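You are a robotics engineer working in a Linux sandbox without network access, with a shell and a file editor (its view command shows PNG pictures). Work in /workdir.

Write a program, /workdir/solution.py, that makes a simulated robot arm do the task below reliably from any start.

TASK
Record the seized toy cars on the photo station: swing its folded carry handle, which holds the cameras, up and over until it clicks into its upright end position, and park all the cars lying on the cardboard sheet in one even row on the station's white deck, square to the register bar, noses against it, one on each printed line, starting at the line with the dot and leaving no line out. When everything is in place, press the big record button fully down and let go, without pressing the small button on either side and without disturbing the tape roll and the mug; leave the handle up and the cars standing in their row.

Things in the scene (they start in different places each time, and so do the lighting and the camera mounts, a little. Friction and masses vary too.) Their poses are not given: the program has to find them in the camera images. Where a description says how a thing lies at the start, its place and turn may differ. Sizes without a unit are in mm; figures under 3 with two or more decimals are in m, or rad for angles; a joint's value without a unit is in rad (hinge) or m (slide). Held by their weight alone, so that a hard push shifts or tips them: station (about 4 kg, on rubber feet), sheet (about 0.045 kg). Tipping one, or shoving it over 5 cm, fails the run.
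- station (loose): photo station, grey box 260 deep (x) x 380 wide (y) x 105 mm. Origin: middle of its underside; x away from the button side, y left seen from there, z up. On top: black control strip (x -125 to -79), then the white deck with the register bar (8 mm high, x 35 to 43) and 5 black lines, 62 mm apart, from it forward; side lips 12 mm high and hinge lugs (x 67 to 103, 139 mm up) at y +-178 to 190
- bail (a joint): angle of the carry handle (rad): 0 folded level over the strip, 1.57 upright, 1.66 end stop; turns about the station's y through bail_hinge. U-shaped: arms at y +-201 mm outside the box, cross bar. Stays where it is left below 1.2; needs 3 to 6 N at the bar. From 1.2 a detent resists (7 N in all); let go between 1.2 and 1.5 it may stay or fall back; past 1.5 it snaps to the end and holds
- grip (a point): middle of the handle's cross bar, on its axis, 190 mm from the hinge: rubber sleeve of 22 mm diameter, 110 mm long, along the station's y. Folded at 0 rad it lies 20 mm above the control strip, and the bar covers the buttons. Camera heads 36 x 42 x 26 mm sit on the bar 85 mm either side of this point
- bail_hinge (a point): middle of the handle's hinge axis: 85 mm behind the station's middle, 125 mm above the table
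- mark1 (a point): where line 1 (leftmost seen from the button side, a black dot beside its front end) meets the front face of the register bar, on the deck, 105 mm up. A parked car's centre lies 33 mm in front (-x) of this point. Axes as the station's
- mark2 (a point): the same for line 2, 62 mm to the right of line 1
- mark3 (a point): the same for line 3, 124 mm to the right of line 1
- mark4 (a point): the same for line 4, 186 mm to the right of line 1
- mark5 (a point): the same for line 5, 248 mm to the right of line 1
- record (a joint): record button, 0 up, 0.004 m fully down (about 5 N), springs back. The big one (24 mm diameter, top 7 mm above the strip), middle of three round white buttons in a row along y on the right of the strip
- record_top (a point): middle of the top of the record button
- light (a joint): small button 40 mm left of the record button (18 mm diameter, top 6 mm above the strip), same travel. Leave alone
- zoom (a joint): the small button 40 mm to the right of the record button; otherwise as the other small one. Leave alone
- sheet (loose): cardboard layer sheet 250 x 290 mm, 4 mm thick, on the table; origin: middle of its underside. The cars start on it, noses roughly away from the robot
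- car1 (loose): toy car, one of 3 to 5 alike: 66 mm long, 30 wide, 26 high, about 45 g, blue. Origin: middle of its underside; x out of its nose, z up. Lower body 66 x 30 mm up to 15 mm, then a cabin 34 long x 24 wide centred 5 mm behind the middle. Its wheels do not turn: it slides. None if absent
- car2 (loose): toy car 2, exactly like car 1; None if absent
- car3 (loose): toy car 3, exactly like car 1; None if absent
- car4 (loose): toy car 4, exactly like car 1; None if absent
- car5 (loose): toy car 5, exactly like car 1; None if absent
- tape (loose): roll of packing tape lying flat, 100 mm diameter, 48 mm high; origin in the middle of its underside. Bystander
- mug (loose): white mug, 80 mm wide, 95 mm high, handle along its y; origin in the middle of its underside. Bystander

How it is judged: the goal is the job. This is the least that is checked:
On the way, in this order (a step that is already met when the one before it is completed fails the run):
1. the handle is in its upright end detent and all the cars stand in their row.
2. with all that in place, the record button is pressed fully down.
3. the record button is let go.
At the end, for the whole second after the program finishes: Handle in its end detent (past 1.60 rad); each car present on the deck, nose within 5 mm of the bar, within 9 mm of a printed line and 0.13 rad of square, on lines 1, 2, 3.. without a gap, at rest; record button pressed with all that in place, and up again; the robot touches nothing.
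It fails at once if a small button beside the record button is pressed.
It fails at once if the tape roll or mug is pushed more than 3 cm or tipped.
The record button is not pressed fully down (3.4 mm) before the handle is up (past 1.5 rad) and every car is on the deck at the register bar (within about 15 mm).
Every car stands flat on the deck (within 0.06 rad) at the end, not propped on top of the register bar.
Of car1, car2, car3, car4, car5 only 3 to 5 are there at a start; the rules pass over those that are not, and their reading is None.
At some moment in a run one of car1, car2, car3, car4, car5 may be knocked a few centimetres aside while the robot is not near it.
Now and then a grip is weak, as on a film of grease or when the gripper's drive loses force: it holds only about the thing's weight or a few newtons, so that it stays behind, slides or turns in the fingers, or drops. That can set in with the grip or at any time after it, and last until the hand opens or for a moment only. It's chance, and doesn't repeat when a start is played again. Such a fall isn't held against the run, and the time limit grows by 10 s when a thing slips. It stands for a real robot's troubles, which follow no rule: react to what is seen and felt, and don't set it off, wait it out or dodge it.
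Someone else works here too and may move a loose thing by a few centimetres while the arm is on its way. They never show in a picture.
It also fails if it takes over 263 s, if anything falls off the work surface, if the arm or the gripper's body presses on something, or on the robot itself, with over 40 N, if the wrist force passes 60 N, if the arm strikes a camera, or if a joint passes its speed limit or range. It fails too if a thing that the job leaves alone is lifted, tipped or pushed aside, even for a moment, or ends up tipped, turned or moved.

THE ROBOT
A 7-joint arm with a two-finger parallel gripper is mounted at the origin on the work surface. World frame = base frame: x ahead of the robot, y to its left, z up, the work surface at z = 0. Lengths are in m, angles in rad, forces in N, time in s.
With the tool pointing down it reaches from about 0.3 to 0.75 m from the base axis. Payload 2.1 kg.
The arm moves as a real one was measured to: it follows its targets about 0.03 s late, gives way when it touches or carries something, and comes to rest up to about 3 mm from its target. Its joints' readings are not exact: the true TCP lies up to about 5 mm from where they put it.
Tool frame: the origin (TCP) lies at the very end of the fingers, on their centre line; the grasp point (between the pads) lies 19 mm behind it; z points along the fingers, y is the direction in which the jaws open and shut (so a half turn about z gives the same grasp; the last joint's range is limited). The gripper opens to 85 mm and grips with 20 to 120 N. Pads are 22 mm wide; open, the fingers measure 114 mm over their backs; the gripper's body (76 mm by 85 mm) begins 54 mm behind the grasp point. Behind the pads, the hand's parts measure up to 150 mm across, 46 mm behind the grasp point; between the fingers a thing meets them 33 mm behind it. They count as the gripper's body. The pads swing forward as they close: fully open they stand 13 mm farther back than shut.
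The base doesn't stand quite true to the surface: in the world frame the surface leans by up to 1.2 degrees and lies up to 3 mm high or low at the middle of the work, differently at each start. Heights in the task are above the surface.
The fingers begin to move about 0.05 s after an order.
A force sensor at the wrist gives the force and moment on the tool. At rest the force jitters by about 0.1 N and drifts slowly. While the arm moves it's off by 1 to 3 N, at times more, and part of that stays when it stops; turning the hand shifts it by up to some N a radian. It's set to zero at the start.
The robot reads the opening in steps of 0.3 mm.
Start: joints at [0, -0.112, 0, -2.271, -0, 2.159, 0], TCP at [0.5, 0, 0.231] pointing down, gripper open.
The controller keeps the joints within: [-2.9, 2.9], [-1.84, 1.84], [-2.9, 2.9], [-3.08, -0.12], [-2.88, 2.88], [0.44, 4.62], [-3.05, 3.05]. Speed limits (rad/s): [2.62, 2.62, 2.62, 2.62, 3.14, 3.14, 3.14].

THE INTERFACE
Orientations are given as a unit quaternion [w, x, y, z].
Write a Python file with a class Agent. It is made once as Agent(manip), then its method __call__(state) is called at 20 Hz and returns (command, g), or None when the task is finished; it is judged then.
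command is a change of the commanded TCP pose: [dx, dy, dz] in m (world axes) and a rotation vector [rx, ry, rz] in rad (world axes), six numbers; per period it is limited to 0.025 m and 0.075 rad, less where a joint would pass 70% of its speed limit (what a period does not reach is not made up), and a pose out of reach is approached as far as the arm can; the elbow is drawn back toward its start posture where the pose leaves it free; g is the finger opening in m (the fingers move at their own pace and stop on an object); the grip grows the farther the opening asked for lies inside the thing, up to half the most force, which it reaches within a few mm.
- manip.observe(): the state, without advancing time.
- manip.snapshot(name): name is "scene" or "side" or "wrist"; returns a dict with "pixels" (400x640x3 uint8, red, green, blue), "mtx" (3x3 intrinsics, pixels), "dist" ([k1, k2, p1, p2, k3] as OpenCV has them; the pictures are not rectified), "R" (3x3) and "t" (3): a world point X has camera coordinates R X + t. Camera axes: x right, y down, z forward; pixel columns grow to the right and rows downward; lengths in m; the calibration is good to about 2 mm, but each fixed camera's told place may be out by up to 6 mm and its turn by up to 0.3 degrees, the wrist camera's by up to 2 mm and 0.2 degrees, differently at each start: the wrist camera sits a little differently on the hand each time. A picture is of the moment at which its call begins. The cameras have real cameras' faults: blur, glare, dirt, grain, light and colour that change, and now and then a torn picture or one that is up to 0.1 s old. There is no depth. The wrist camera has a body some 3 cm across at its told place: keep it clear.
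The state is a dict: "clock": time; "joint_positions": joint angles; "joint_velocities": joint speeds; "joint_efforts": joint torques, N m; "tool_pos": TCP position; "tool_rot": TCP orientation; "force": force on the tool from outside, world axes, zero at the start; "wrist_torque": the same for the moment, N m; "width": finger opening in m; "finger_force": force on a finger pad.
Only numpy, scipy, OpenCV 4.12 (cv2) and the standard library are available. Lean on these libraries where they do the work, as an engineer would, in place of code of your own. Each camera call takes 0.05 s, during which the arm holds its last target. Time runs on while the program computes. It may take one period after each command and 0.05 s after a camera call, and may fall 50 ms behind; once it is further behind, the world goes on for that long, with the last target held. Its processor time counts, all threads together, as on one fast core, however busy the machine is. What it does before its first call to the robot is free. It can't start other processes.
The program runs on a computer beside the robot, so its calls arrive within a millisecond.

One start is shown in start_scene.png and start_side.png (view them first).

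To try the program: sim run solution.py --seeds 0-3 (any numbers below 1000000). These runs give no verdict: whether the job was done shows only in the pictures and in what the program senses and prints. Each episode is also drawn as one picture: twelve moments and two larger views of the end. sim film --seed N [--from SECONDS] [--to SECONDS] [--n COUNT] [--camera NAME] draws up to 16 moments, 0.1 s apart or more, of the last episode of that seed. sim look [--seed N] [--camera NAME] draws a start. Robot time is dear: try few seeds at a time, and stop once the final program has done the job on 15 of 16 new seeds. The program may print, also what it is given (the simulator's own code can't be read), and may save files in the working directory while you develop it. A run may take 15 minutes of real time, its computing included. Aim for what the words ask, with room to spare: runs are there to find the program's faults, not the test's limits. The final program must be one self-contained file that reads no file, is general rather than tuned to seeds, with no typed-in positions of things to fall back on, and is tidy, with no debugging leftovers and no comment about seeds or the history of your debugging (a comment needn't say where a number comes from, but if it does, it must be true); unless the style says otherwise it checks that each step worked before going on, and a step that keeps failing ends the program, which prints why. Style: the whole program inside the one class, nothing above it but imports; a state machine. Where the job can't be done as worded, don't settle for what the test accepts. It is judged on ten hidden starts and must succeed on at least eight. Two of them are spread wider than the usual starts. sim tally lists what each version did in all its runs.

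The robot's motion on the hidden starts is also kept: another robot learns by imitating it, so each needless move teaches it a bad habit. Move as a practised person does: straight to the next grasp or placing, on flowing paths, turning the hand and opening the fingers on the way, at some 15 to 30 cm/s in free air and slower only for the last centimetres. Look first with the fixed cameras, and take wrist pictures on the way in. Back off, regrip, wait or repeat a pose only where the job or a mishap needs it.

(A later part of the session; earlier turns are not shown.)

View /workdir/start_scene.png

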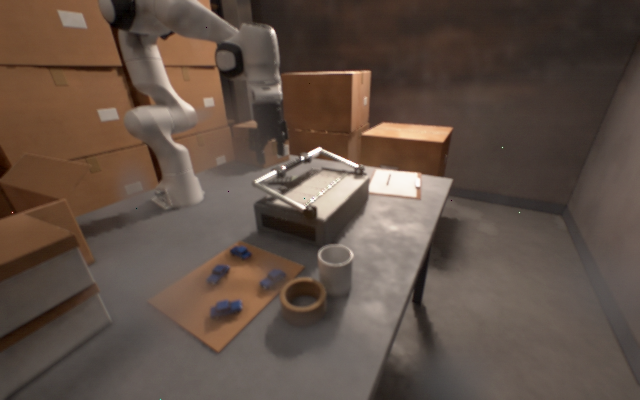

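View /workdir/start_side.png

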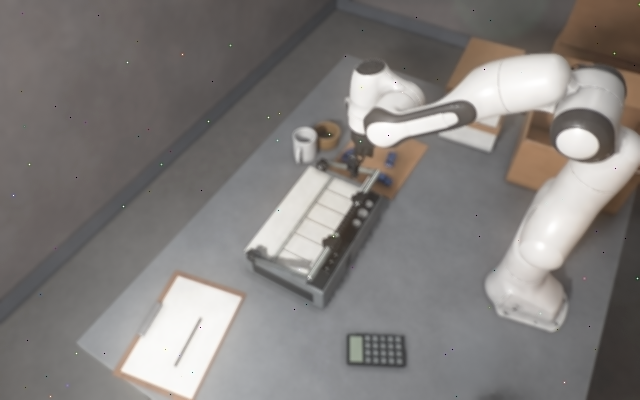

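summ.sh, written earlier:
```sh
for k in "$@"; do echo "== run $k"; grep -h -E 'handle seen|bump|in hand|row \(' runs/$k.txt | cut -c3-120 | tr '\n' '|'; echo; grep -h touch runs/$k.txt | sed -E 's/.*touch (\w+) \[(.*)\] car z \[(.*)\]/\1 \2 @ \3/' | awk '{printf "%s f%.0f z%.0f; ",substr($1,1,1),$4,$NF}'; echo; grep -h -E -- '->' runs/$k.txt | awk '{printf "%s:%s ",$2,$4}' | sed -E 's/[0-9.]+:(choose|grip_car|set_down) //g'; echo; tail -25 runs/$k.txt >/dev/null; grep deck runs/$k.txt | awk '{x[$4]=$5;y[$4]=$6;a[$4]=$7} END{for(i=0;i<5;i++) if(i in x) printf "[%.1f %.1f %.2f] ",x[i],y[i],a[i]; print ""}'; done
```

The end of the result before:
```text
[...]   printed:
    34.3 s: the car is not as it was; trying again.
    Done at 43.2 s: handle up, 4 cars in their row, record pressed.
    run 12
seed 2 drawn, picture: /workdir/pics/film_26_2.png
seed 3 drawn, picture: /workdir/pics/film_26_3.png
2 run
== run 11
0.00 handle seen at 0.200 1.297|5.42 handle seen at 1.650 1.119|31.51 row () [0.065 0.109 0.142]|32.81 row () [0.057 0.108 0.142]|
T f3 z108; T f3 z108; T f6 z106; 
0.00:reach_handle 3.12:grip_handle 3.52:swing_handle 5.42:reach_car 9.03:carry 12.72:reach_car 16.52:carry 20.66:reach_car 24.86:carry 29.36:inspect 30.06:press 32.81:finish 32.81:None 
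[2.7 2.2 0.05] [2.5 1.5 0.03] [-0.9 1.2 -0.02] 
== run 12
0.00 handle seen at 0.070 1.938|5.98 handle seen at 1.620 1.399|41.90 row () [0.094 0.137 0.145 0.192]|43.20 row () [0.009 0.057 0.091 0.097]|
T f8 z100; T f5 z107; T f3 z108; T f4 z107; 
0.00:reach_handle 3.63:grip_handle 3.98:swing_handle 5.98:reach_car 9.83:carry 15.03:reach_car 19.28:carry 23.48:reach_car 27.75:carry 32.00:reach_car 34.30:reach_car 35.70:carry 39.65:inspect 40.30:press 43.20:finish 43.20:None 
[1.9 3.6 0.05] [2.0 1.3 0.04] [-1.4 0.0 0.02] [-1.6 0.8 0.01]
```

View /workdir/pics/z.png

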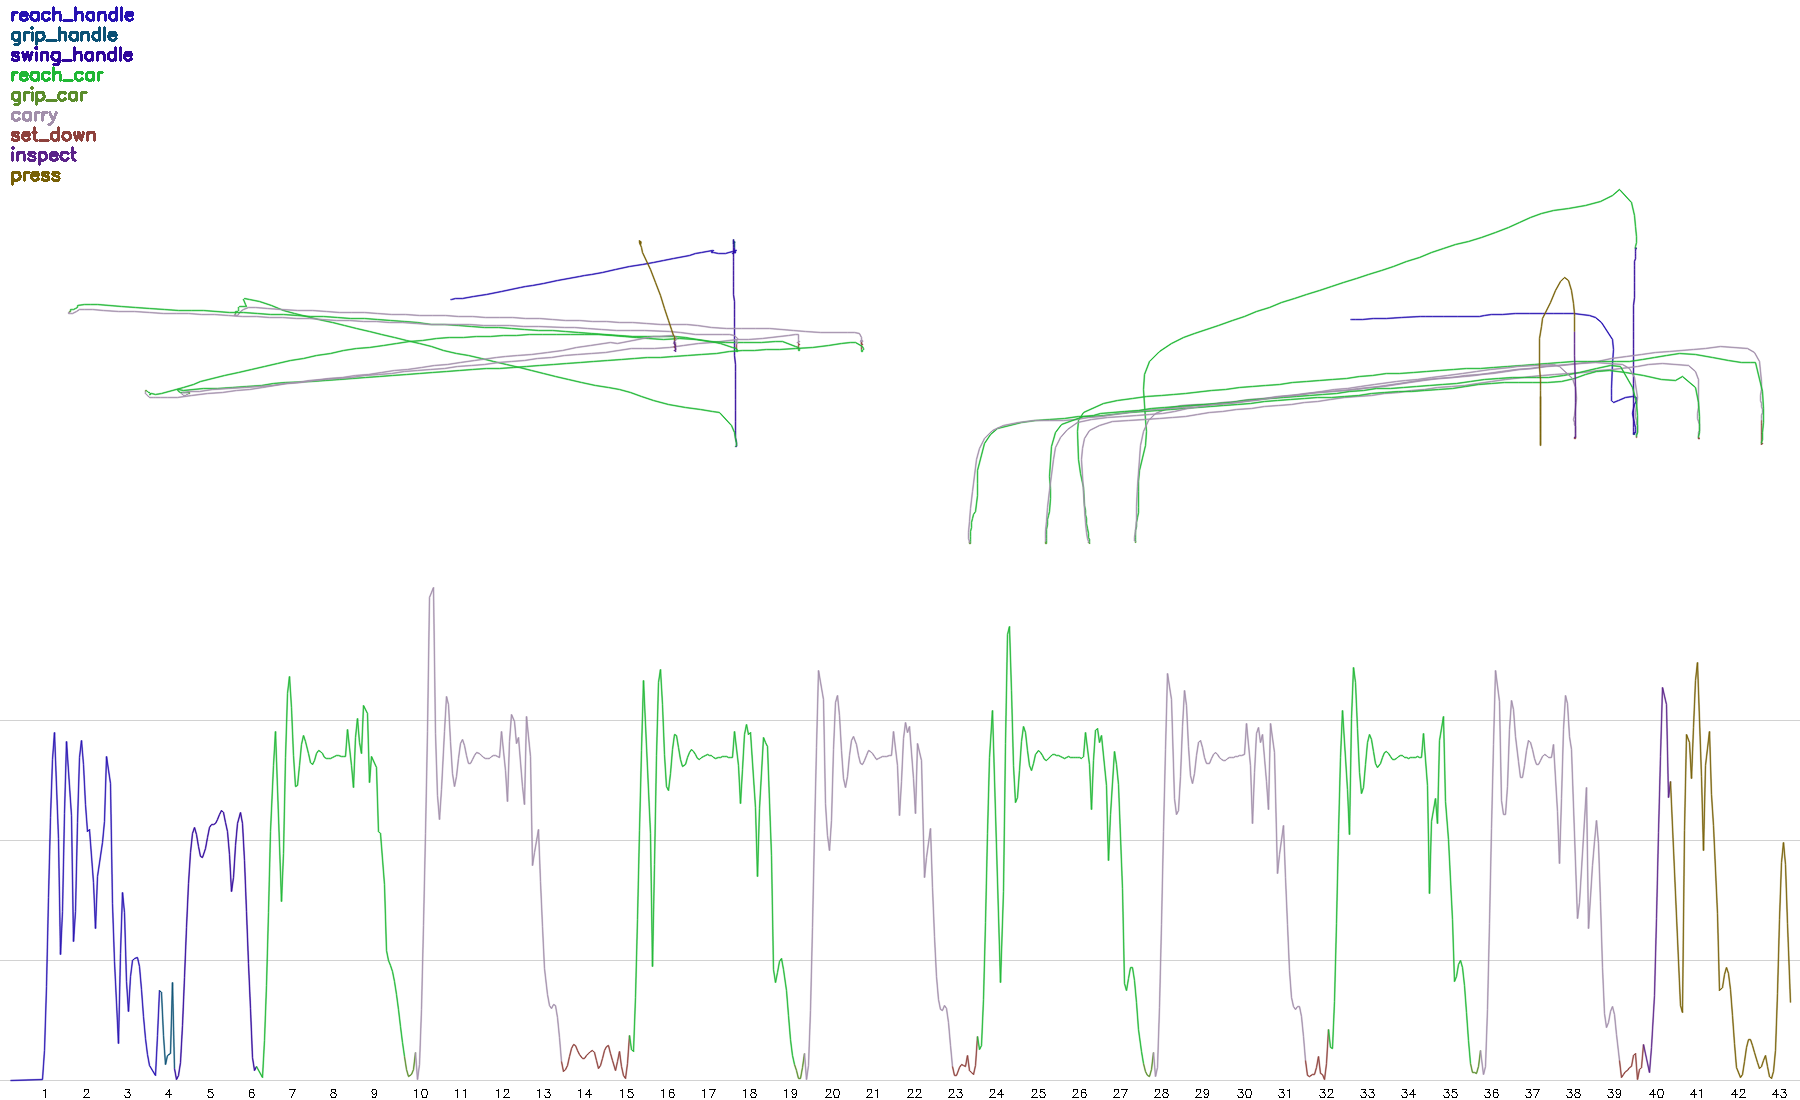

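```bash
cd /workdir && python3 mk.py && wc -l solution.py && sed -n 1,720p solution.py
```

```bash
cd /workdir && cat mk.py ed.py summ.sh devtail.txt plot.py; ls; sim tally
```

```text
1451 solution.py
import cv2
import numpy as np
from scipy.ndimage import gaussian_filter1d
from scipy.spatial.transform import Rotation


class Agent:
    """Raises the photo station's handle, parks the cars in a row and presses record.

    A state machine: every state is a generator that yields one command per period and returns
    the name of the next state. Frames are 4x4 matrices. A hand pose is the vector
    [x, y, z, lean about x, lean about y, yaw]; its yaw is not wrapped, so that it follows the last joint.
    """

    DT = 0.05
    SPEED, TURN_SPEED = 0.27, 1.3
    TWIST = 3.0  # how far the hand may yaw either way from the arm's bearing
    RAMP = 0.3  # seconds from rest to full speed
    GATE = 0.035  # the hand stays this far from its goal until the pictures agree on it
    CLOSE = 0.29  # a wrist picture from within this range is a close one
    STIFFNESS = 2300.0  # of the arm in contact, N/m
    TIME_LIMIT = 255.0

    # The station, in its own frame.
    DECK = 0.105
    LINES = 0.124 - 0.062 * np.arange(5)
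    BAR_FACE = 0.035
    STRIP_EDGE, DECK_FRONT, LINE_END, DECK_BACK = -0.079, -0.0713, 0.032, 0.1257
    HINGE = np.array([0.085, 0.0, 0.125])
    HANDLE_RADIUS = 0.19
    HANDLE_UP = 1.66
    HANDLE_ANGLES = np.arange(0.0, 1.72, 0.01)
    BUTTON = np.array([-0.1055, -0.095, 0.112])
    STATION_BOXES = np.array([  # middle and half size, mirrored in y: body, lip, lug, register bar, buttons with a margin
        [(0, 0, 0.05), (0.13, 0.19, 0.052)],
        [(0.02, 0.184, 0.11), (0.105, 0.006, 0.007)],
        [(0.085, 0.195, 0.122), (0.018, 0.017, 0.017)],
        [(0.039, 0, 0.108), (0.004, 0.178, 0.005)],
        [(-0.1055, 0.095, 0.106), (0.016, 0.056, 0.01)],
    ])
    HANDLE_BOXES = np.array([  # the same from the hinge, folded: arm, cross bar, camera head with its lens
        [(-0.095, 0.201, 0), (0.1, 0.007, 0.011)],
        [(-0.19, 0, 0), (0.01, 0.208, 0.01)],
        [(-0.186, 0.085, 0), (0.026, 0.019, 0.014)],
    ])

    # The hand, in the tool frame: its camera, and spheres round its body, the camera and the arm's wrist.
    CAMERA = np.array([-0.078, 0.024, -0.143])
    WRIST_SPHERES = np.array([
        (0, 0, -0.11, 0.047), (0, 0, -0.15, 0.047), (0, 0, -0.2, 0.052), (0, 0, -0.25, 0.056), (0, 0, -0.3, 0.06),
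        (0.04, 0.06, -0.195, 0.022), (0.06, 0.04, -0.195, 0.022), (*CAMERA, 0.027),
    ])

    # The car, in its own frame. Each part is a box (x range, y range, z range, slope of its two
    # ends) with the shade of its top, sides and ends. Shade 0 is the ground.
    TOP, SIDE, END, GLASS, HEADLIGHT, TAILLIGHT, TYRE = range(1, 8)
    CAR_MIDDLE = np.array([0.0, 0.0, 0.013])
    CAR_HALF = np.array([0.033, 0.015, 0.013])
    CAR_PARTS = (
        ((-0.0328, 0.0328), (-0.0145, 0.0145), (0.004, 0.015), 0.0, (TOP, SIDE, END)),
        ((-0.0235, 0.0115), (-0.0113, 0.0113), (0.015, 0.0245), 0.55, (TOP, GLASS, GLASS)),
        ((-0.019, 0.0058), (-0.0115, 0.0115), (0.0235, 0.026), 0.0, (TOP, SIDE, END)),
        ((0.0145, 0.0265), (-0.0152, 0.0152), (0.0, 0.011), 0.0, (TYRE,) * 3),
        ((-0.0265, -0.0145), (-0.0152, 0.0152), (0.0, 0.011), 0.0, (TYRE,) * 3),
        ((0.032, 0.0337), (0.006, 0.013), (0.008, 0.0125), 0.0, (HEADLIGHT,) * 3),
        ((0.032, 0.0337), (-0.013, -0.006), (0.008, 0.0125), 0.0, (HEADLIGHT,) * 3),
        ((-0.0335, -0.032), (0.006, 0.013), (0.008, 0.0125), 0.0, (TAILLIGHT,) * 3),
        ((-0.0335, -0.032), (-0.013, -0.006), (0.008, 0.0125), 0.0, (TAILLIGHT,) * 3),
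    )
    # The body and the roof as their outlines appear, a little inside their rounded edges.
    CAR_OUTLINE = (
        ((-0.032, 0.032), (-0.0136, 0.0136), (0.0065, 0.0137)),
        ((-0.0187, 0.0045), (-0.011, 0.011), (0.0235, 0.026)),
    )
    TOLERANCE = (0.004, 0.007, 0.1)  # of a parked car: from the bar, from its line, from square
    NOSE_GAP = 0.004  # a car is lowered this far short of the bar and then slid up to it
    HOVER = 0.004  # and its touchdown is felt for from this height

    def __init__(self, manip):
        cv2.setNumThreads(1)
        self.manip = manip
        self.marks, self.planes, self.edges = self.station_marks(), self.car_planes(), self.car_edges()
        self.state, self.running, self.failures = "survey", None, {}

        self.sensed = self.tool = self.aim = self.rest_force = None
        self.stride = np.zeros(6)
        self.opening = 0.085

        self.station = self.last_station = None
        self.station_steady = None
        self.handle = self.handle_votes = None
        self.handle_up = False
        self.bystanders = []
        self.floor = 0.004
        self.yard = None  # the middle of where the cars started
        self.cars, self.empty = [], []  # the cars not in the hand, and sightings that proved false
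        self.fleet = 3  # how many cars there are at least
        self.target = self.grasp = self.held = self.berth = None
        self.looked = -1.0
        self.wrist_grey = None  # the blueness of grey things in the first wrist picture
        self.mishap = self.recorded = False
        self.false_alarm = None  # the slots that looked empty from the side although the wrist camera found them in order

    def __call__(self, state):
        self.sensed, self.tool = state, self.sensed_frame(state)
        if self.aim is None:
            self.aim = self.hand_pose(self.tool)
        if self.state is not None and state["clock"] > self.TIME_LIMIT:
            self.state = self.give_up("the time is up")
        while self.state is not None:
            self.running = self.running or getattr(self, self.state)()
            try:
                return next(self.running), self.opening
            except StopIteration as finished:
                self.state, self.running = finished.value, None
        return None

    def sensed_frame(self, sensed):
        return self.frame(sensed["tool_pos"], Rotation.from_quat(sensed["tool_rot"], scalar_first=True).as_rotvec())

    def give_up(self, reason):
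        print(f"Giving up at {self.sensed['clock']:.1f} s: {reason}.")

    def retry(self, state, reason, limit=4):
        """The state to try again in, or None once the same thing has gone wrong too often."""
        self.failures[reason] = self.failures.get(reason, 0) + 1
        if self.failures[reason] > limit:
            return self.give_up(f"{reason}, {limit + 1} times")
        print(f"{self.sensed['clock']:.1f} s: {reason}; trying again.")
        return state

    # ------------------------------------------------------------------ states: the handle

    def survey(self):
        """Finds the station, its handle, the bystanders and the cars before moving."""
        yield from self.brake()
        fixed = [self.picture("side"), self.picture("scene")]
        self.station = self.last_station = self.search_station(fixed[0])
        self.see_handle(fixed, self.station, 1.45 if self.handle_up else 1.55)
        if not self.bystanders:
            self.bystanders = [(self.find_ring(fixed, "light", 0.038, 0.095), 0.05, 0.095),
                               (self.find_ring(fixed, "blue", 0.05, 0.048), 0.052, 0.048)]
        self.see_cars(self.picture("wrist"), None)
        for shot in fixed:
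            self.sight_cars(shot)
        if not self.cars:
            return self.retry("survey", "no car is in sight")
        if self.yard is None:
            self.yard = np.median([car["middle"] for car in self.cars], 0)
            self.cars = [car for car in self.cars if car["measured"] or np.linalg.norm(car["middle"] - self.yard) < 0.3]
        return "choose" if self.handle_up else "reach_handle"

    def handle_pose(self, angle, depth):
        """The hand on the handle's sleeve, which lies `depth` up the pads; it leans away from the robot as the handle rises."""
        lean = -0.45 * np.clip(angle / 1.2, 0, 1) ** 2
        tool = self.frame(self.grip_point(angle), (0, lean, 0)) @ self.tool_frame([0, 0, 0, 0, 0, -np.pi / 2])
        return self.hand_pose(self.station @ tool @ self.frame((0, 0, depth)))

    def handle_depth(self):
        """As deep a grasp as the control strip under the handle allows."""
        return min(0.0145 + self.HANDLE_RADIUS * np.sin(self.handle), 0.024)

    def reach_handle(self):
        def goal():
            return self.handle_pose(self.handle, self.handle_depth())

        self.target = None
        outcome = yield from self.travel(goal, 0.056, ready=lambda: self.station_steady)
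        if outcome == "arrived":
            self.look()
            if self.station_steady is False:
                self.look()
            if np.linalg.norm(goal()[:2] - self.aim[:2]) > 0.005:
                outcome = yield from self.travel(goal, 0.056, look=False, run_in=False)
        if outcome == "arrived":
            return "grip_handle"
        if outcome != "changed":
            yield from self.back_off()
        return self.retry("survey" if outcome == "unseen" else "reach_handle", f"the way to the handle ended {outcome}")

    def grip_handle(self):
        self.rest_force = self.sensed["force"].copy()
        yield from self.close(0.0205)
        if not 0.017 < self.sensed["width"] < 0.027 or self.sensed["finger_force"] < 2:
            yield from self.release(0.056)
            yield from self.back_off()
            return self.retry("survey", "the fingers missed the handle")
        return "swing_handle"

    def swing_handle(self):
        """Carries the bar along its arc into the detent, yielding to forces across the arc."""
        angle, depth, rate, slack = self.handle, self.handle_depth(), 0.0, 0
        give, end = self.aim[:3] - self.handle_pose(angle, depth)[:3], self.HANDLE_UP - 0.03
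        while angle < end and slack < 4:
            rate = min(rate + 0.12, 1.0, np.sqrt(4 * (end - angle)) + 0.1)
            angle = min(angle + rate * self.DT, end)
            force = self.sensed["force"] - self.rest_force
            tangent = self.station[:3, :3] @ [np.sin(angle), 0, np.cos(angle)]
            across = force - (force @ tangent) * tangent
            give += 0.2 * across * max(1 - 4 / (np.linalg.norm(across) + 1e-9), 0) / self.STIFFNESS
            if abs(force @ tangent) > 25:
                break
            slack = slack + 1 if self.sensed["finger_force"] < 1 and self.sensed["width"] < 0.0212 else 0
            yield self.command(self.handle_pose(angle, depth) + np.r_[give, 0, 0, 0], free=False)
        carried = angle >= end and self.sensed["finger_force"] > 5
        self.handle = angle if carried else max(self.handle, angle - 0.3)
        yield from self.release(0.05)
        self.see_handle([self.picture("side"), self.picture("scene")], self.station, 1.45 if carried else 1.55)
        if self.handle_up:
            return "choose"
        yield from self.back_off()
        return self.retry("survey", "the handle did not reach its detent")

    # ------------------------------------------------------------------ states: the cars

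    def parked(self, car):
        return car["slot"] is not None and car["slot"] < self.car_count()

    def car_count(self):
        return min(max(len(self.cars) + (self.held is not None), self.fleet), len(self.LINES))

    def choose(self):
        """Picks the next car and grasp; with none left over, goes on to check the row."""
        if all(map(self.parked, self.cars)):
            for camera in ("side", "scene"):
                self.sight_cars(self.picture(camera))
        loose = [car for car in self.cars if not self.parked(car)]
        if not loose:
            return "inspect" if len(self.cars) >= self.fleet else "search"
        self.target, self.grasp = self.best_grasp([car for car in loose if car["measured"]])
        if self.target is not None:
            return "reach_car"
        self.target = next((car for car in loose if not car["measured"]), loose[0])
        if self.target["measured"]:
            return self.retry("view_car", "no car can be grasped where it lies", 2)
        return "view_car"
        yield

    def view_car(self):
        """Heads for a view of a car that has only been sighted, until a wrist picture has measured it."""
        car, since = self.target, self.looked
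        view = self.view_pose(car["middle"])
        outcome = yield from self.travel(lambda: view if self.knows(car) and not (car["steady"] and self.looked > since) else None,
                                         self.opening, ready=lambda: False, run_in=False)
        if outcome == "changed":
            return "choose"
        if not car["measured"]:
            self.forget(car)
            self.empty.append(car["middle"])
        return self.retry("choose", "a sighted car could not be made out")

    def search(self):
        """Looks over the places where a missing car may lie hidden from the fixed cameras."""
        places = [self.yard] + [self.apply(self.station, [x, y, 0]) for x, y in ((0, -0.26), (-0.17, 0), (-0.03, 0), (0, 0.26))]
        count = len(self.cars)
        for place in places:
            view = self.view_pose(place + [0, 0, 0.08])
            yield from self.travel(lambda: view if len(self.cars) <= count else None, self.opening, run_in=False)
            self.look()
            if len(self.cars) > count:
                return "choose"
        self.empty = []
        if not self.mishap:
            self.fleet = max(count, 3)
        return self.retry("choose", "a car is missing", 1)

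    def knows(self, car):
        return any(car is other for other in self.cars)

    def reach_car(self):
        car, grasp = self.target, self.grasp
        pose, roll = self.grasp_pose(car, grasp), car["roll"]

        def goal():
            nonlocal pose
            if not self.knows(car) or self.parked(car) or car["roll"] != roll:
                return None
            if car["steady"]:
                new = self.grasp_pose(car, grasp)
                if abs(self.wrap(new[5] - pose[5])) < 0.3:
                    new[5] = np.clip(pose[5] + self.wrap(new[5] - pose[5]), *(np.arctan2(new[1], new[0]) + np.array([-1, 1]) * self.TWIST))
                pose = new
            return pose if self.clearance(pose, grasp["opening"]).min() > grasp["room"] - 0.004 else None

        def ready():
            if car["seen"] != self.looked and car["steady"]:
                return None
            return car["steady"] and car["range"] < self.CLOSE and car["certainty"] > 0.3

        outcome = yield from self.travel(goal, grasp["opening"], ready)
        if outcome == "changed":
            return self.retry("choose", "the car is not as it was", 15)
        if outcome == "unseen" and car["measured"] and car["misses"] < 1:
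            car["certainty"] += 0.3
            outcome = yield from self.travel(lambda: self.grasp_pose(car, grasp), grasp["opening"], look=False)
        if outcome != "arrived":
            yield from self.back_off()
            car["grasps"] += 1
            return self.retry("choose", f"the way to a car ended {outcome}", 6)
        return "grip_car"
< truncated lines 302-484 >
... (car["grasps"] - (car is self.target) + (car["certainty"] < 0.3)) - 2.5 * car["on_deck"], car, grasp)
                   for car in cars for cost, grasp in self.grasp_options(car)]
        options.sort(key=lambda option: option[0])
        for need in (0.0005, -0.003):
            best, bound = None, np.inf
            for cost, car, grasp in options:
                if cost > bound:
                    break
                self.target, pose = car, self.grasp_pose(car, grasp)
                grasp["room"] = min(self.clearance(pose, grasp["opening"]).min(), 0.001)
                if grasp["room"] > need and self.within_reach(pose):
                    berth = self.best_berth(dict(car, size=grasp["size"]), np.linalg.inv(self.tool_frame(pose)) @ car["frame"])
                    effort = 0.12 * abs(pose[5] - self.aim[5]) + 0.8 * np.linalg.norm(pose[:2] - self.aim[:2])
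                    if berth is not None and cost + berth["cost"] + effort < bound:
                        best, bound = (car, grasp), cost + berth["cost"] + effort
            if best:
                return best
        return None, None

    def within_reach(self, pose):
        """Whether the wrist can get to a pose; tilted poses keep well off the last joint's limits."""
        wrist = self.apply(self.tool_frame(pose), [0, 0, -0.28])
        lean, twist = np.hypot(*pose[3:5]), abs(pose[5] - np.arctan2(pose[1], pose[0]))
        return (lean < 0.85 and (lean < 0.2 or twist < 2.5) and np.hypot(*wrist[:2]) > 0.24
                and np.linalg.norm(wrist - [0, 0, 0.333]) < 0.79)

    def berth_pose(self, berth, in_hand, hover=HOVER):
        """The hand's pose when the held car hovers over a berth."""
        frame = berth["frame"]
        if berth["slot"] is not None:
            frame = self.station @ self.frame((self.BAR_FACE - self.CAR_HALF[0] - self.NOSE_GAP, self.LINES[berth["slot"]], self.DECK))
        return self.hand_pose(self.frame((0, 0, hover)) @ frame @ np.linalg.inv(in_hand))

    def best_berth(self, car, in_hand):
        """Where a car held in this way should go: a free line, or else open ground, more upright if possible."""
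        def usable(berth):
            pose = self.berth_pose(berth, in_hand)
            berth["room"] = min(self.clearance(pose, car["size"] + 0.012, in_hand).min(), 0.001)
            return berth["room"] > -0.001 and self.within_reach(pose)

        if in_hand[0, 0] > -0.3 and in_hand[2, 2] < -0.6 and car["roll"] == 0:
            for slot in range(self.car_count()):
                berth = {"slot": slot, "frame": None, "cost": 0.0}
                if usable(berth):
                    return berth
        spots = self.yard + np.mgrid[-0.15:0.151:0.03, -0.15:0.151:0.03, 0:1].reshape(3, -1).T
        spots = np.vstack([car["middle"], spots])
        spots[:, 2] = self.floor + 0.03
        room = np.minimum(self.scenery_distance(spots) - 0.04, self.car_distance(spots))
        away = np.linalg.norm(spots - car["middle"], axis=1) + 2 * np.maximum(np.linalg.norm(spots - self.yard, axis=1) - 0.1, 0)
        for roll in {0: (0,), 1: (0, 1), 2: (1, 3, 2), 3: (0, 3)}[car["roll"]]:
            for spot in spots[np.argsort(away + 20 * np.maximum(0.06 - room, 0))[:2]]:
                for turn in (0, 0.8, -0.8, 1.6, -1.6, 3.1):
                    berth = {"slot": None, "frame": self.resting(spot, car["yaw"] + turn, roll, self.floor),
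                             "cost": 1.0 if roll != car["roll"] else 8.0 if roll else 3.0}
                    if usable(berth):
                        return berth
        return None

    def view_pose(self, point):
        """A pose from which the wrist camera has a point in plain view, as near the present yaw as there is room for."""
        poses = [self.hand_pose(self.frame(point, (0, 0, self.aim[5] + turn)) @ self.tool_frame([back, 0, rise, 0, -tilt, 0]))
                 for back, rise, tilt in ((0.0, 0.13, 0.0), (0.0, 0.2, 0.0), (-0.1, 0.16, 0.3))
                 for turn in (0, 0.8, -0.8, 1.6, -1.6, 2.4, -2.4)]

        def merit(pose):
            eye = self.apply(self.tool_frame(pose), self.CAMERA)
            clear = self.scenery_distance(np.linspace(point + [0, 0, 0.005], eye, 20)).min() > 0
            return min(self.clearance(pose, 0.05).min(), 0.015) - 0.02 * (not clear) - 0.05 * (not self.within_reach(pose))

        return max(poses, key=merit)

    # ------------------------------------------------------------------ clearance

    def finger_spheres(self, opening):
        """The fingers and their linkages as spheres (x, y, z, radius) in the tool frame."""
        half, back = opening / 2, self.pad_setback(opening)
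        spheres = [(x, half + 0.0075, -back - z, 0.0075) for x in (-0.004, 0.004) for z in (0.008, 0.02, 0.032)]
        spheres += [(0, half + 0.013, -back - 0.043, 0.013), (0, half + 0.018, -back - 0.054, 0.016),
                    (0, 0.5 * half + 0.036, -0.076, 0.016), (0, 0.052, -0.097, 0.017), (0, 0.6 * half + 0.008, -0.075, 0.017),
                    (0, 0.7 * half + 0.033, -back - 0.065, 0.013), (0, 0.25 * half + 0.049, -0.087, 0.014)]
        return np.vstack([spheres, np.array(spheres) * [1, -1, 1, 1]])

    def clearance(self, poses, opening, in_hand=None):
        """For each pose, how far the hand, the wrist and the held car stay from everything else."""
        spheres = [self.finger_spheres(opening), self.WRIST_SPHERES]
        if in_hand is None and self.held is not None:
            in_hand = self.held["in_hand"]
        if in_hand is not None:
            body = [(x, y, 0.013) for x in (-0.021, 0, 0.021) for y in (-0.003, 0.003)]
            spheres.append(np.c_[self.apply(in_hand, body), np.full(len(body), 0.012)])
        spheres, poses = np.vstack(spheres), np.atleast_2d(poses)
        turns = (Rotation.from_rotvec(poses[:, 3:] * [1, 1, 0]) * Rotation.from_rotvec(poses[:, 3:] * [0, 0, 1])).as_matrix()
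        points = poses[:, None, :3] + (spheres[:, :3] * [1, -1, -1]) @ turns.swapaxes(1, 2)
        distance = np.minimum(np.minimum(self.scenery_distance(points), self.car_distance(points)), points[..., 2] - self.floor + 0.008)
        return (distance - spheres[:, 3]).min(1)

    @staticmethod
    def box_distance(points, middle, half):
        outside = abs(points - middle) - half
        return np.linalg.norm(np.maximum(outside, 0), axis=-1) + np.minimum(outside.max(-1), 0)

    def scenery_distance(self, points):
        """How far points are from the station, its handle, the mug and the tape."""
        local = self.apply(np.linalg.inv(self.station), points)
        local[..., 1] = abs(local[..., 1])
        on_handle = self.apply(np.linalg.inv(self.frame(self.HINGE, (0, self.handle, 0))), local)
        distances = [self.box_distance(local, *box) for box in self.STATION_BOXES]
        distances += [self.box_distance(on_handle, *box) for box in self.HANDLE_BOXES]
        distances += [np.maximum(np.linalg.norm(points[..., :2] - middle, axis=-1) - radius, points[..., 2] - height)
                      for middle, radius, height in self.bystanders]
        return np.min(distances, 0)

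    def car_distance(self, points):
        """How far points are from the cars other than the target."""
        return np.min([np.ones(points.shape[:-1])] + [
            self.box_distance(self.apply(np.linalg.inv(car["frame"]), points), self.CAR_MIDDLE, self.CAR_HALF)
            for car in self.cars if car is not self.target], 0)

    # ------------------------------------------------------------------ moving

    def curve(self, goal, rise, swerve, run_in):
        """A rounded path of poses: out along the fingers (or on in the present direction), over, and in along the fingers."""
        start, end = self.aim[:3], goal[:3]
        out, back = -self.tool_frame(self.aim)[:3, 2], -self.tool_frame(goal)[:3, 2]
        apart, climb = np.linalg.norm(np.cross(end - start, back)), end[2] - start[2]
        lift = min(0.07, 0.025 + 0.6 * apart) + rise
        first, last, lifting = start, end, False
        if np.linalg.norm(self.stride[:3]) > 0.003:
            first = start + self.stride[:3] * 0.17 / self.DT
        elif self.clearance(self.aim, self.sensed["width"])[0] < 0.025 and apart > 0.012:
            first, lifting = start + (lift + max(climb, 0) * min(0.05 / apart + 0.35, 1)) * out, True
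        if run_in and apart > 0.012:
            last = end + (lift + 0.008 + 0.4 * max(-climb, 0)) * back
        share = np.linspace(0, 1, 9)[:, None]
        corners = np.vstack([start, first + share * (last - first) + 4 * share * (1 - share) * (swerve + [0, 0, 0.4 * rise]), end])
        along = self.lengths(corners)
        points = np.array([np.interp(np.linspace(0, along[-1], 121), along, column) for column in corners.T]).T
        mirrored = np.vstack([2 * start - points[:0:-1], points, 2 * end - points[-2::-1]])
        points = gaussian_filter1d(mirrored, 120 * min(0.028 / along[-1], 0.11), axis=0)[120:241]
        along = self.lengths(points)
        begin, finish = min(0.025 * lifting, 0.2 * along[-1]), max(along[-1] - 0.06 * run_in, 0.7 * along[-1])
        eased = np.r_[0, np.cumsum(np.minimum(np.r_[1:11, 10:0:-1], 3.5))]
        share = np.interp(along, np.linspace(begin, finish, len(eased)), eased / eased[-1])
        return np.c_[points, self.aim[3:] + np.outer(share, goal[3:] - self.aim[3:])], along

    @staticmethod
    def lengths(points):
        return np.r_[0, np.cumsum(np.linalg.norm(np.diff(points, axis=0), axis=1) + 1e-7)]

    def plan(self, goal, opening, run_in):
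        """The shortest of a family of curves that keeps clear of everything, with its length so far at each pose."""
        opening = self.sensed["width"] if self.held is not None else opening
        toward_robot = -self.station[:3, 0]
        rooms = np.r_[self.clearance(self.aim, self.sensed["width"]), self.clearance(goal, opening)] - 0.002
        best = (-np.inf,)
        for rise, swerve in ((0, 0), (0.02, 0), (0, 0.04), (0.04, 0), (0.02, 0.08), (0.05, 0.05), (0.08, 0), (0.05, 0.14),
                             (0.1, 0.1), (0.14, 0), (0.14, 0.2)):
            path, along = self.curve(goal, rise, swerve * toward_robot, run_in)
            need = np.minimum(0.018, np.minimum(rooms[0] + 0.15 * np.maximum(along - 0.03, 0),
                                                rooms[1] + 0.15 * np.maximum(along[-1] - along - 0.03, 0)))
            checked = np.flatnonzero(along > min(0.035, 0.5 * along[-1]))[::3]
            slack = (self.clearance(path[checked], opening) - need[checked]).min()
            if slack > best[0] + 0.001:
                best = (slack, path, along)
            if slack >= 0:
                break
        return best[1:]

    def timetable(self, path, along, run_in):
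        """When each pose is reached at full pace: slower in bends, while turning and over the last centimetres."""
        steps, lengths = np.diff(path, axis=0), np.diff(along)
        bend = np.linalg.norm(np.gradient(steps[:, :3] / lengths[:, None], axis=0), axis=1) / lengths
        speed = np.minimum(self.SPEED, np.sqrt(1.4 / (bend + 1e-6)))
        if run_in:
            speed = np.minimum(speed, 0.05 + 2.6 * (along[-1] - along[1:]))
        speed = np.minimum(speed, self.TURN_SPEED * lengths / (np.linalg.norm(steps[:, 3:], axis=1) + 1e-9))
        speed = np.sqrt((speed ** 2 + 2 * 0.9 * abs(along[1:, None] - along[1:])).min(1))
        return np.r_[0, np.cumsum(lengths / speed)]

    def travel(self, goal, opening, ready=None, look=True, run_in=True, near=0.16):
        """Moves to goal(), which wrist pictures taken on the way may shift, and says how that ended.

        After each picture near the goal, ready() says whether the goal is confirmed (None: that picture tells
        nothing); only then does the hand pass the gate. The outcome is "arrived", "changed" (the goal is void or
        far off), "unseen" (never confirmed), "bumped" or "dropped".
        """
        planned = goal()
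        if planned is None:
            return "changed"
        path, along = self.plan(planned, opening, run_in)
        times = self.timetable(path, along, run_in)
        gate = self.GATE if run_in else 0.0
        gate_time = np.interp(along[-1] - gate, along, times)
        rate = min(np.linalg.norm(self.stride[:3]) / np.interp(self.DT, times, along), 1.0)
        far_looks = [mark for mark in (0.045, along[-1] - near - 0.11) if 0.04 < mark < along[-1] - near - 0.04]
        clock, waited, owed, due = 0.0, 0.0, 0.0, False
        shift, wanted, force = np.zeros(6), np.zeros(6), self.sensed["force"].copy()
        confirmed, arrived = ready is None, False
        while not arrived:
            gone = np.interp(clock, times, along)
            left = along[-1] - gone
            if gone > min(0.035, 0.5 * along[-1]) or clock >= gate_time:
                self.opening = opening
            if due:
                self.look()
                new = goal()
                if new is None or np.linalg.norm(new[:3] - planned[:3]) > 0.06 or abs(new[3:] - planned[3:]).max() > 0.5:
                    return "changed"
                wanted = new - planned
                if ready is not None and left < gate + 0.085 and ready() is not None:
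                    confirmed = ready()
            if self.held is not None and self.feel_slip():
                if self.sensed["width"] < self.held["size"] - 0.011:
                    return "dropped"
                new = goal()
                wanted = wanted if new is None else new - planned
            lag = np.linalg.norm((wanted - shift) / [0.007, 0.007, 0.007, 0.04, 0.04, 0.04])
            shift += (wanted - shift) * min(0.4, 1 / (lag + 1e-9))
            may_pass = confirmed and (lag < 1.2 or clock > gate_time)
            ahead = max((times[-1] if may_pass else gate_time) - clock, 0)
            rate = min(1.0, rate + self.DT / self.RAMP, max(np.sqrt(2 * ahead / self.RAMP), 0.4 * may_pass))

            # A picture holds the arm's target for a period; a longer step before and after it keeps the pace even.
            due = look and self.sensed["clock"] + self.DT - self.looked > 0.19 and (
                left < near and (left > gate + 0.012 or not confirmed) or bool(far_looks) and gone > far_looks[0])
            if due and far_looks:
                far_looks = [mark for mark in far_looks if mark > gone + 0.05]
            periods, owed = 1 + owed + 0.5 * due, 0.5 * due
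            turning = np.linalg.norm((self.pose_at(clock + rate * self.DT, times, path) - self.pose_at(clock, times, path))[3:])
            step = rate * self.DT * min(periods, max(0.072 / (turning + 1e-9), 1))
            clock, arrived = clock + min(step, ahead), may_pass and step >= ahead
            waited += self.DT * (ahead < 1e-6)
            if waited > 1.0:
                return "unseen"
            yield self.command(self.pose_at(clock, times, path) + shift, periods=max(step / (rate * self.DT + 1e-9), 1))

            push = self.sensed["force"] - force
```

```text
import glob,re,sys
def build(dev=True):
    s=''.join(open(f).read() for f in sorted(glob.glob('src/*.py')))
    if not dev: s=''.join(l for l in s.splitlines(True) if not l.rstrip().endswith('# DEV'))
    return s.rstrip()+'\n'
def load():
    ns={}; exec(compile(build(),'built','exec'),ns); open('built','w').write(build()); return ns['Agent']
if __name__=='__main__':
    extra=open(sys.argv[1]).read() if len(sys.argv)>1 else ''
    open('dev.py','w').write(build()+open('devtail.txt').read()+extra)
    open('solution.py','w').write(build(False))
def sub(f,*pairs):
    f='src/'+{'a':'a_head','b':'b_states','c':'c_motion','d':'d_geom','e':'e_station','f':'f_cars'}[f]+'.py'; s=open(f).read()
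    for p in pairs:
        if len(p)==2:
            assert s.count(p[0])==1,(s.count(p[0]),p[0]); s=s.replace(*p)
        else:
            assert s.count(p[0])==1,(s.count(p[0]),p[0]); i=s.index(p[0]); j=s.index(p[1],i) if p[1] else len(s); s=s[:i]+p[2]+s[j:]
    open(f,'w').write(s)
for k in "$@"; do echo "== run $k"; grep -h -E 'handle seen|bump|in hand|row \(' runs/$k.txt | cut -c3-120 | tr '\n' '|'; echo; grep -h touch runs/$k.txt | sed -E 's/.*touch (\w+) \[(.*)\] car z \[(.*)\]/\1 \2 @ \3/' | awk '{printf "%s f%.0f z%.0f; ",substr($1,1,1),$4,$NF}'; echo; grep -h -E -- '->' runs/$k.txt | awk '{printf "%s:%s ",$2,$4}' | sed -E 's/[0-9.]+:(choose|grip_car|set_down) //g'; echo; tail -25 runs/$k.txt >/dev/null; grep deck runs/$k.txt | awk '{x[$4]=$5;y[$4]=$6;a[$4]=$7} END{for(i=0;i<5;i++) if(i in x) printf "[%.1f %.1f %.2f] ",x[i],y[i],a[i]; print ""}'; done

    def note(self, *a, level=1):
        def f(x):
            if isinstance(x, (float, np.floating)): return f'{x:.3f}'
            if isinstance(x, np.ndarray): return np.array2string(x, precision=3 if abs(x).max() < 4 else 1, suppress_small=True)
            if isinstance(x, (list, tuple)): return '(' + ' '.join(map(f, x)) + ')'
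            return str(x)
        self.__dict__.setdefault('lines', []).append((level, self.sensed['clock'], a, f))
    def keep(self, camera, shot, sensed):
        self.__dict__.setdefault('pics', []).append(dict(shot, name=camera, st=sensed, state=self.state))
    def report(self, shot, station):
        import copy
        self.pics[-1].update(station=station, cars=copy.deepcopy(self.cars), held=copy.deepcopy(self.held))
        self.note('look', None if station is None else (station[:3, 3] * 1e3, self.heading(station), self.station_steady, self.handle),
                  [('T' if c is self.target else '', c['middle'] * 1e3, c['yaw'], c['roll'], c.get('share', 0.), c['certainty'], 'S' if c['steady'] else '-', c['slot']) for c in self.cars if c['seen'] == shot['time'] and c['slot'] is None], len(self.cars), level=2)
    def trace(self):
        self.__dict__.setdefault('log', []).append((self.sensed, self.aim.copy(), self.state, self.opening))
    def dump(self):
        import pickle, os
        k = len([f for f in os.listdir('runs') if f.endswith('.pkl')])
        open(f'runs/{k}.txt', 'w').write(''.join(f'{lv} {t:.2f} ' + ' '.join(map(f, a)) + '\n' for lv, t, a, f in self.lines))
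        for p in self.pics: p['pixels'] = cv2.imencode('.jpg', p['pixels'], [cv2.IMWRITE_JPEG_QUALITY, 95, cv2.IMWRITE_JPEG_SAMPLING_FACTOR, cv2.IMWRITE_JPEG_SAMPLING_FACTOR_444])[1]
        pickle.dump((self.log, self.pics), open(f'runs/{k}.pkl', 'wb'))
        print('run', k)
import pickle,sys,cv2,numpy as np
log,_=pickle.load(open(f'runs/{sys.argv[1]}.pkl','rb')); t0,t1=map(float,sys.argv[2:4])
L=[l for l in log if t0<=l[0]['clock']<=t1]; t=np.array([l[0]['clock'] for l in L]); P=np.array([l[0]['tool_pos'] for l in L]); q7=np.array([l[0]['joint_positions'][6] for l in L])
im=np.full((1100,1800,3),255,np.uint8); cols={}; rng=np.random.default_rng(3)
v=np.r_[0,np.linalg.norm(np.diff(P,axis=0),axis=1)/np.diff(t)]; X=(t-t[0])/(t[-1]-t[0])*1780+10
for y in(0,.1,.2,.3): cv2.line(im,(0,int(1080-y*1200)),(1800,int(1080-y*1200)),(210,210,210))
for s in range(int(t[0])+1,int(t[-1])+1): cv2.putText(im,str(s),(int((s-t[0])/(t[-1]-t[0])*1780),1097),0,.4,(0,0,0))
for i in range(1,len(L)):
    c=cols.setdefault(L[i][2],tuple(int(x) for x in rng.integers(0,220,3)))
    f=lambda p:(int(450+p[1]*1000),int(p[0]*1000-200)); g=lambda p:(int(1350+p[1]*1000),int(550-p[2]*1000))
    cv2.line(im,f(P[i-1]),f(P[i]),c,1,16); cv2.line(im,g(P[i-1]),g(P[i]),c,1,16); cv2.line(im,(int(X[i-1]),int(1080-v[i-1]*1200)),(int(X[i]),int(1080-v[i]*1200)),c,1,16)
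for i,(k,c) in enumerate(cols.items()): cv2.putText(im,k,(10,20+20*i),0,.6,c,2)
cv2.imwrite('pics/z.png',im)
built
data
dev.py
devtail.txt
ed.py
lib.py
mk.py
mont.py
pics
plot.py
probe0.py
probe1.py
runs
solution.py
src
start_scene.png
start_side.png
summ.sh
t1.py
t10.py
t11.py
t12.py
t13.py
t14.py
t15.py
t16.py
t17.py
t2.py
t3.py
t4.py
t5.py
t6.py
t7.py
t8.py
t9.py
viz.py
z.py
version 1, probe0.py: 10 runs, on seeds 0-9; peak wrist force 0 N, highest fall 0 mm, largest shift of a thing to be left alone 0 mm
version 2, probe1.py: 2 runs, on seeds 3,8; peak wrist force 32 N, highest fall 0 mm, largest shift of a thing to be left alone 5 mm
version 3, dev.py: 1 runs, on seeds 1; peak wrist force 19 N, highest fall 1 mm, largest shift of a thing to be left alone 1 mm
version 4, dev.py: 1 runs, on seeds 1; peak wrist force 19 N, highest fall 1 mm, largest shift of a thing to be left alone 1 mm
version 5, dev.py: 3 runs, on seeds 0,6-7; peak wrist force 22 N, highest fall 22 mm, largest shift of a thing to be left alone 2 mm
version 6, dev.py: 3 runs, on seeds 0-1,5; peak wrist force 23 N, highest fall 1 mm, largest shift of a thing to be left alone 1 mm
version 7, dev.py: 4 runs, on seeds 0,2-4; peak wrist force 27 N, highest fall 44 mm, largest shift of a thing to be left alone 0 mm
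version 8, dev.py: 2 runs, on seeds 2-3; peak wrist force 18 N, highest fall 0 mm, largest shift of a thing to be left alone 0 mm
The program as it stands hasn't run.
```

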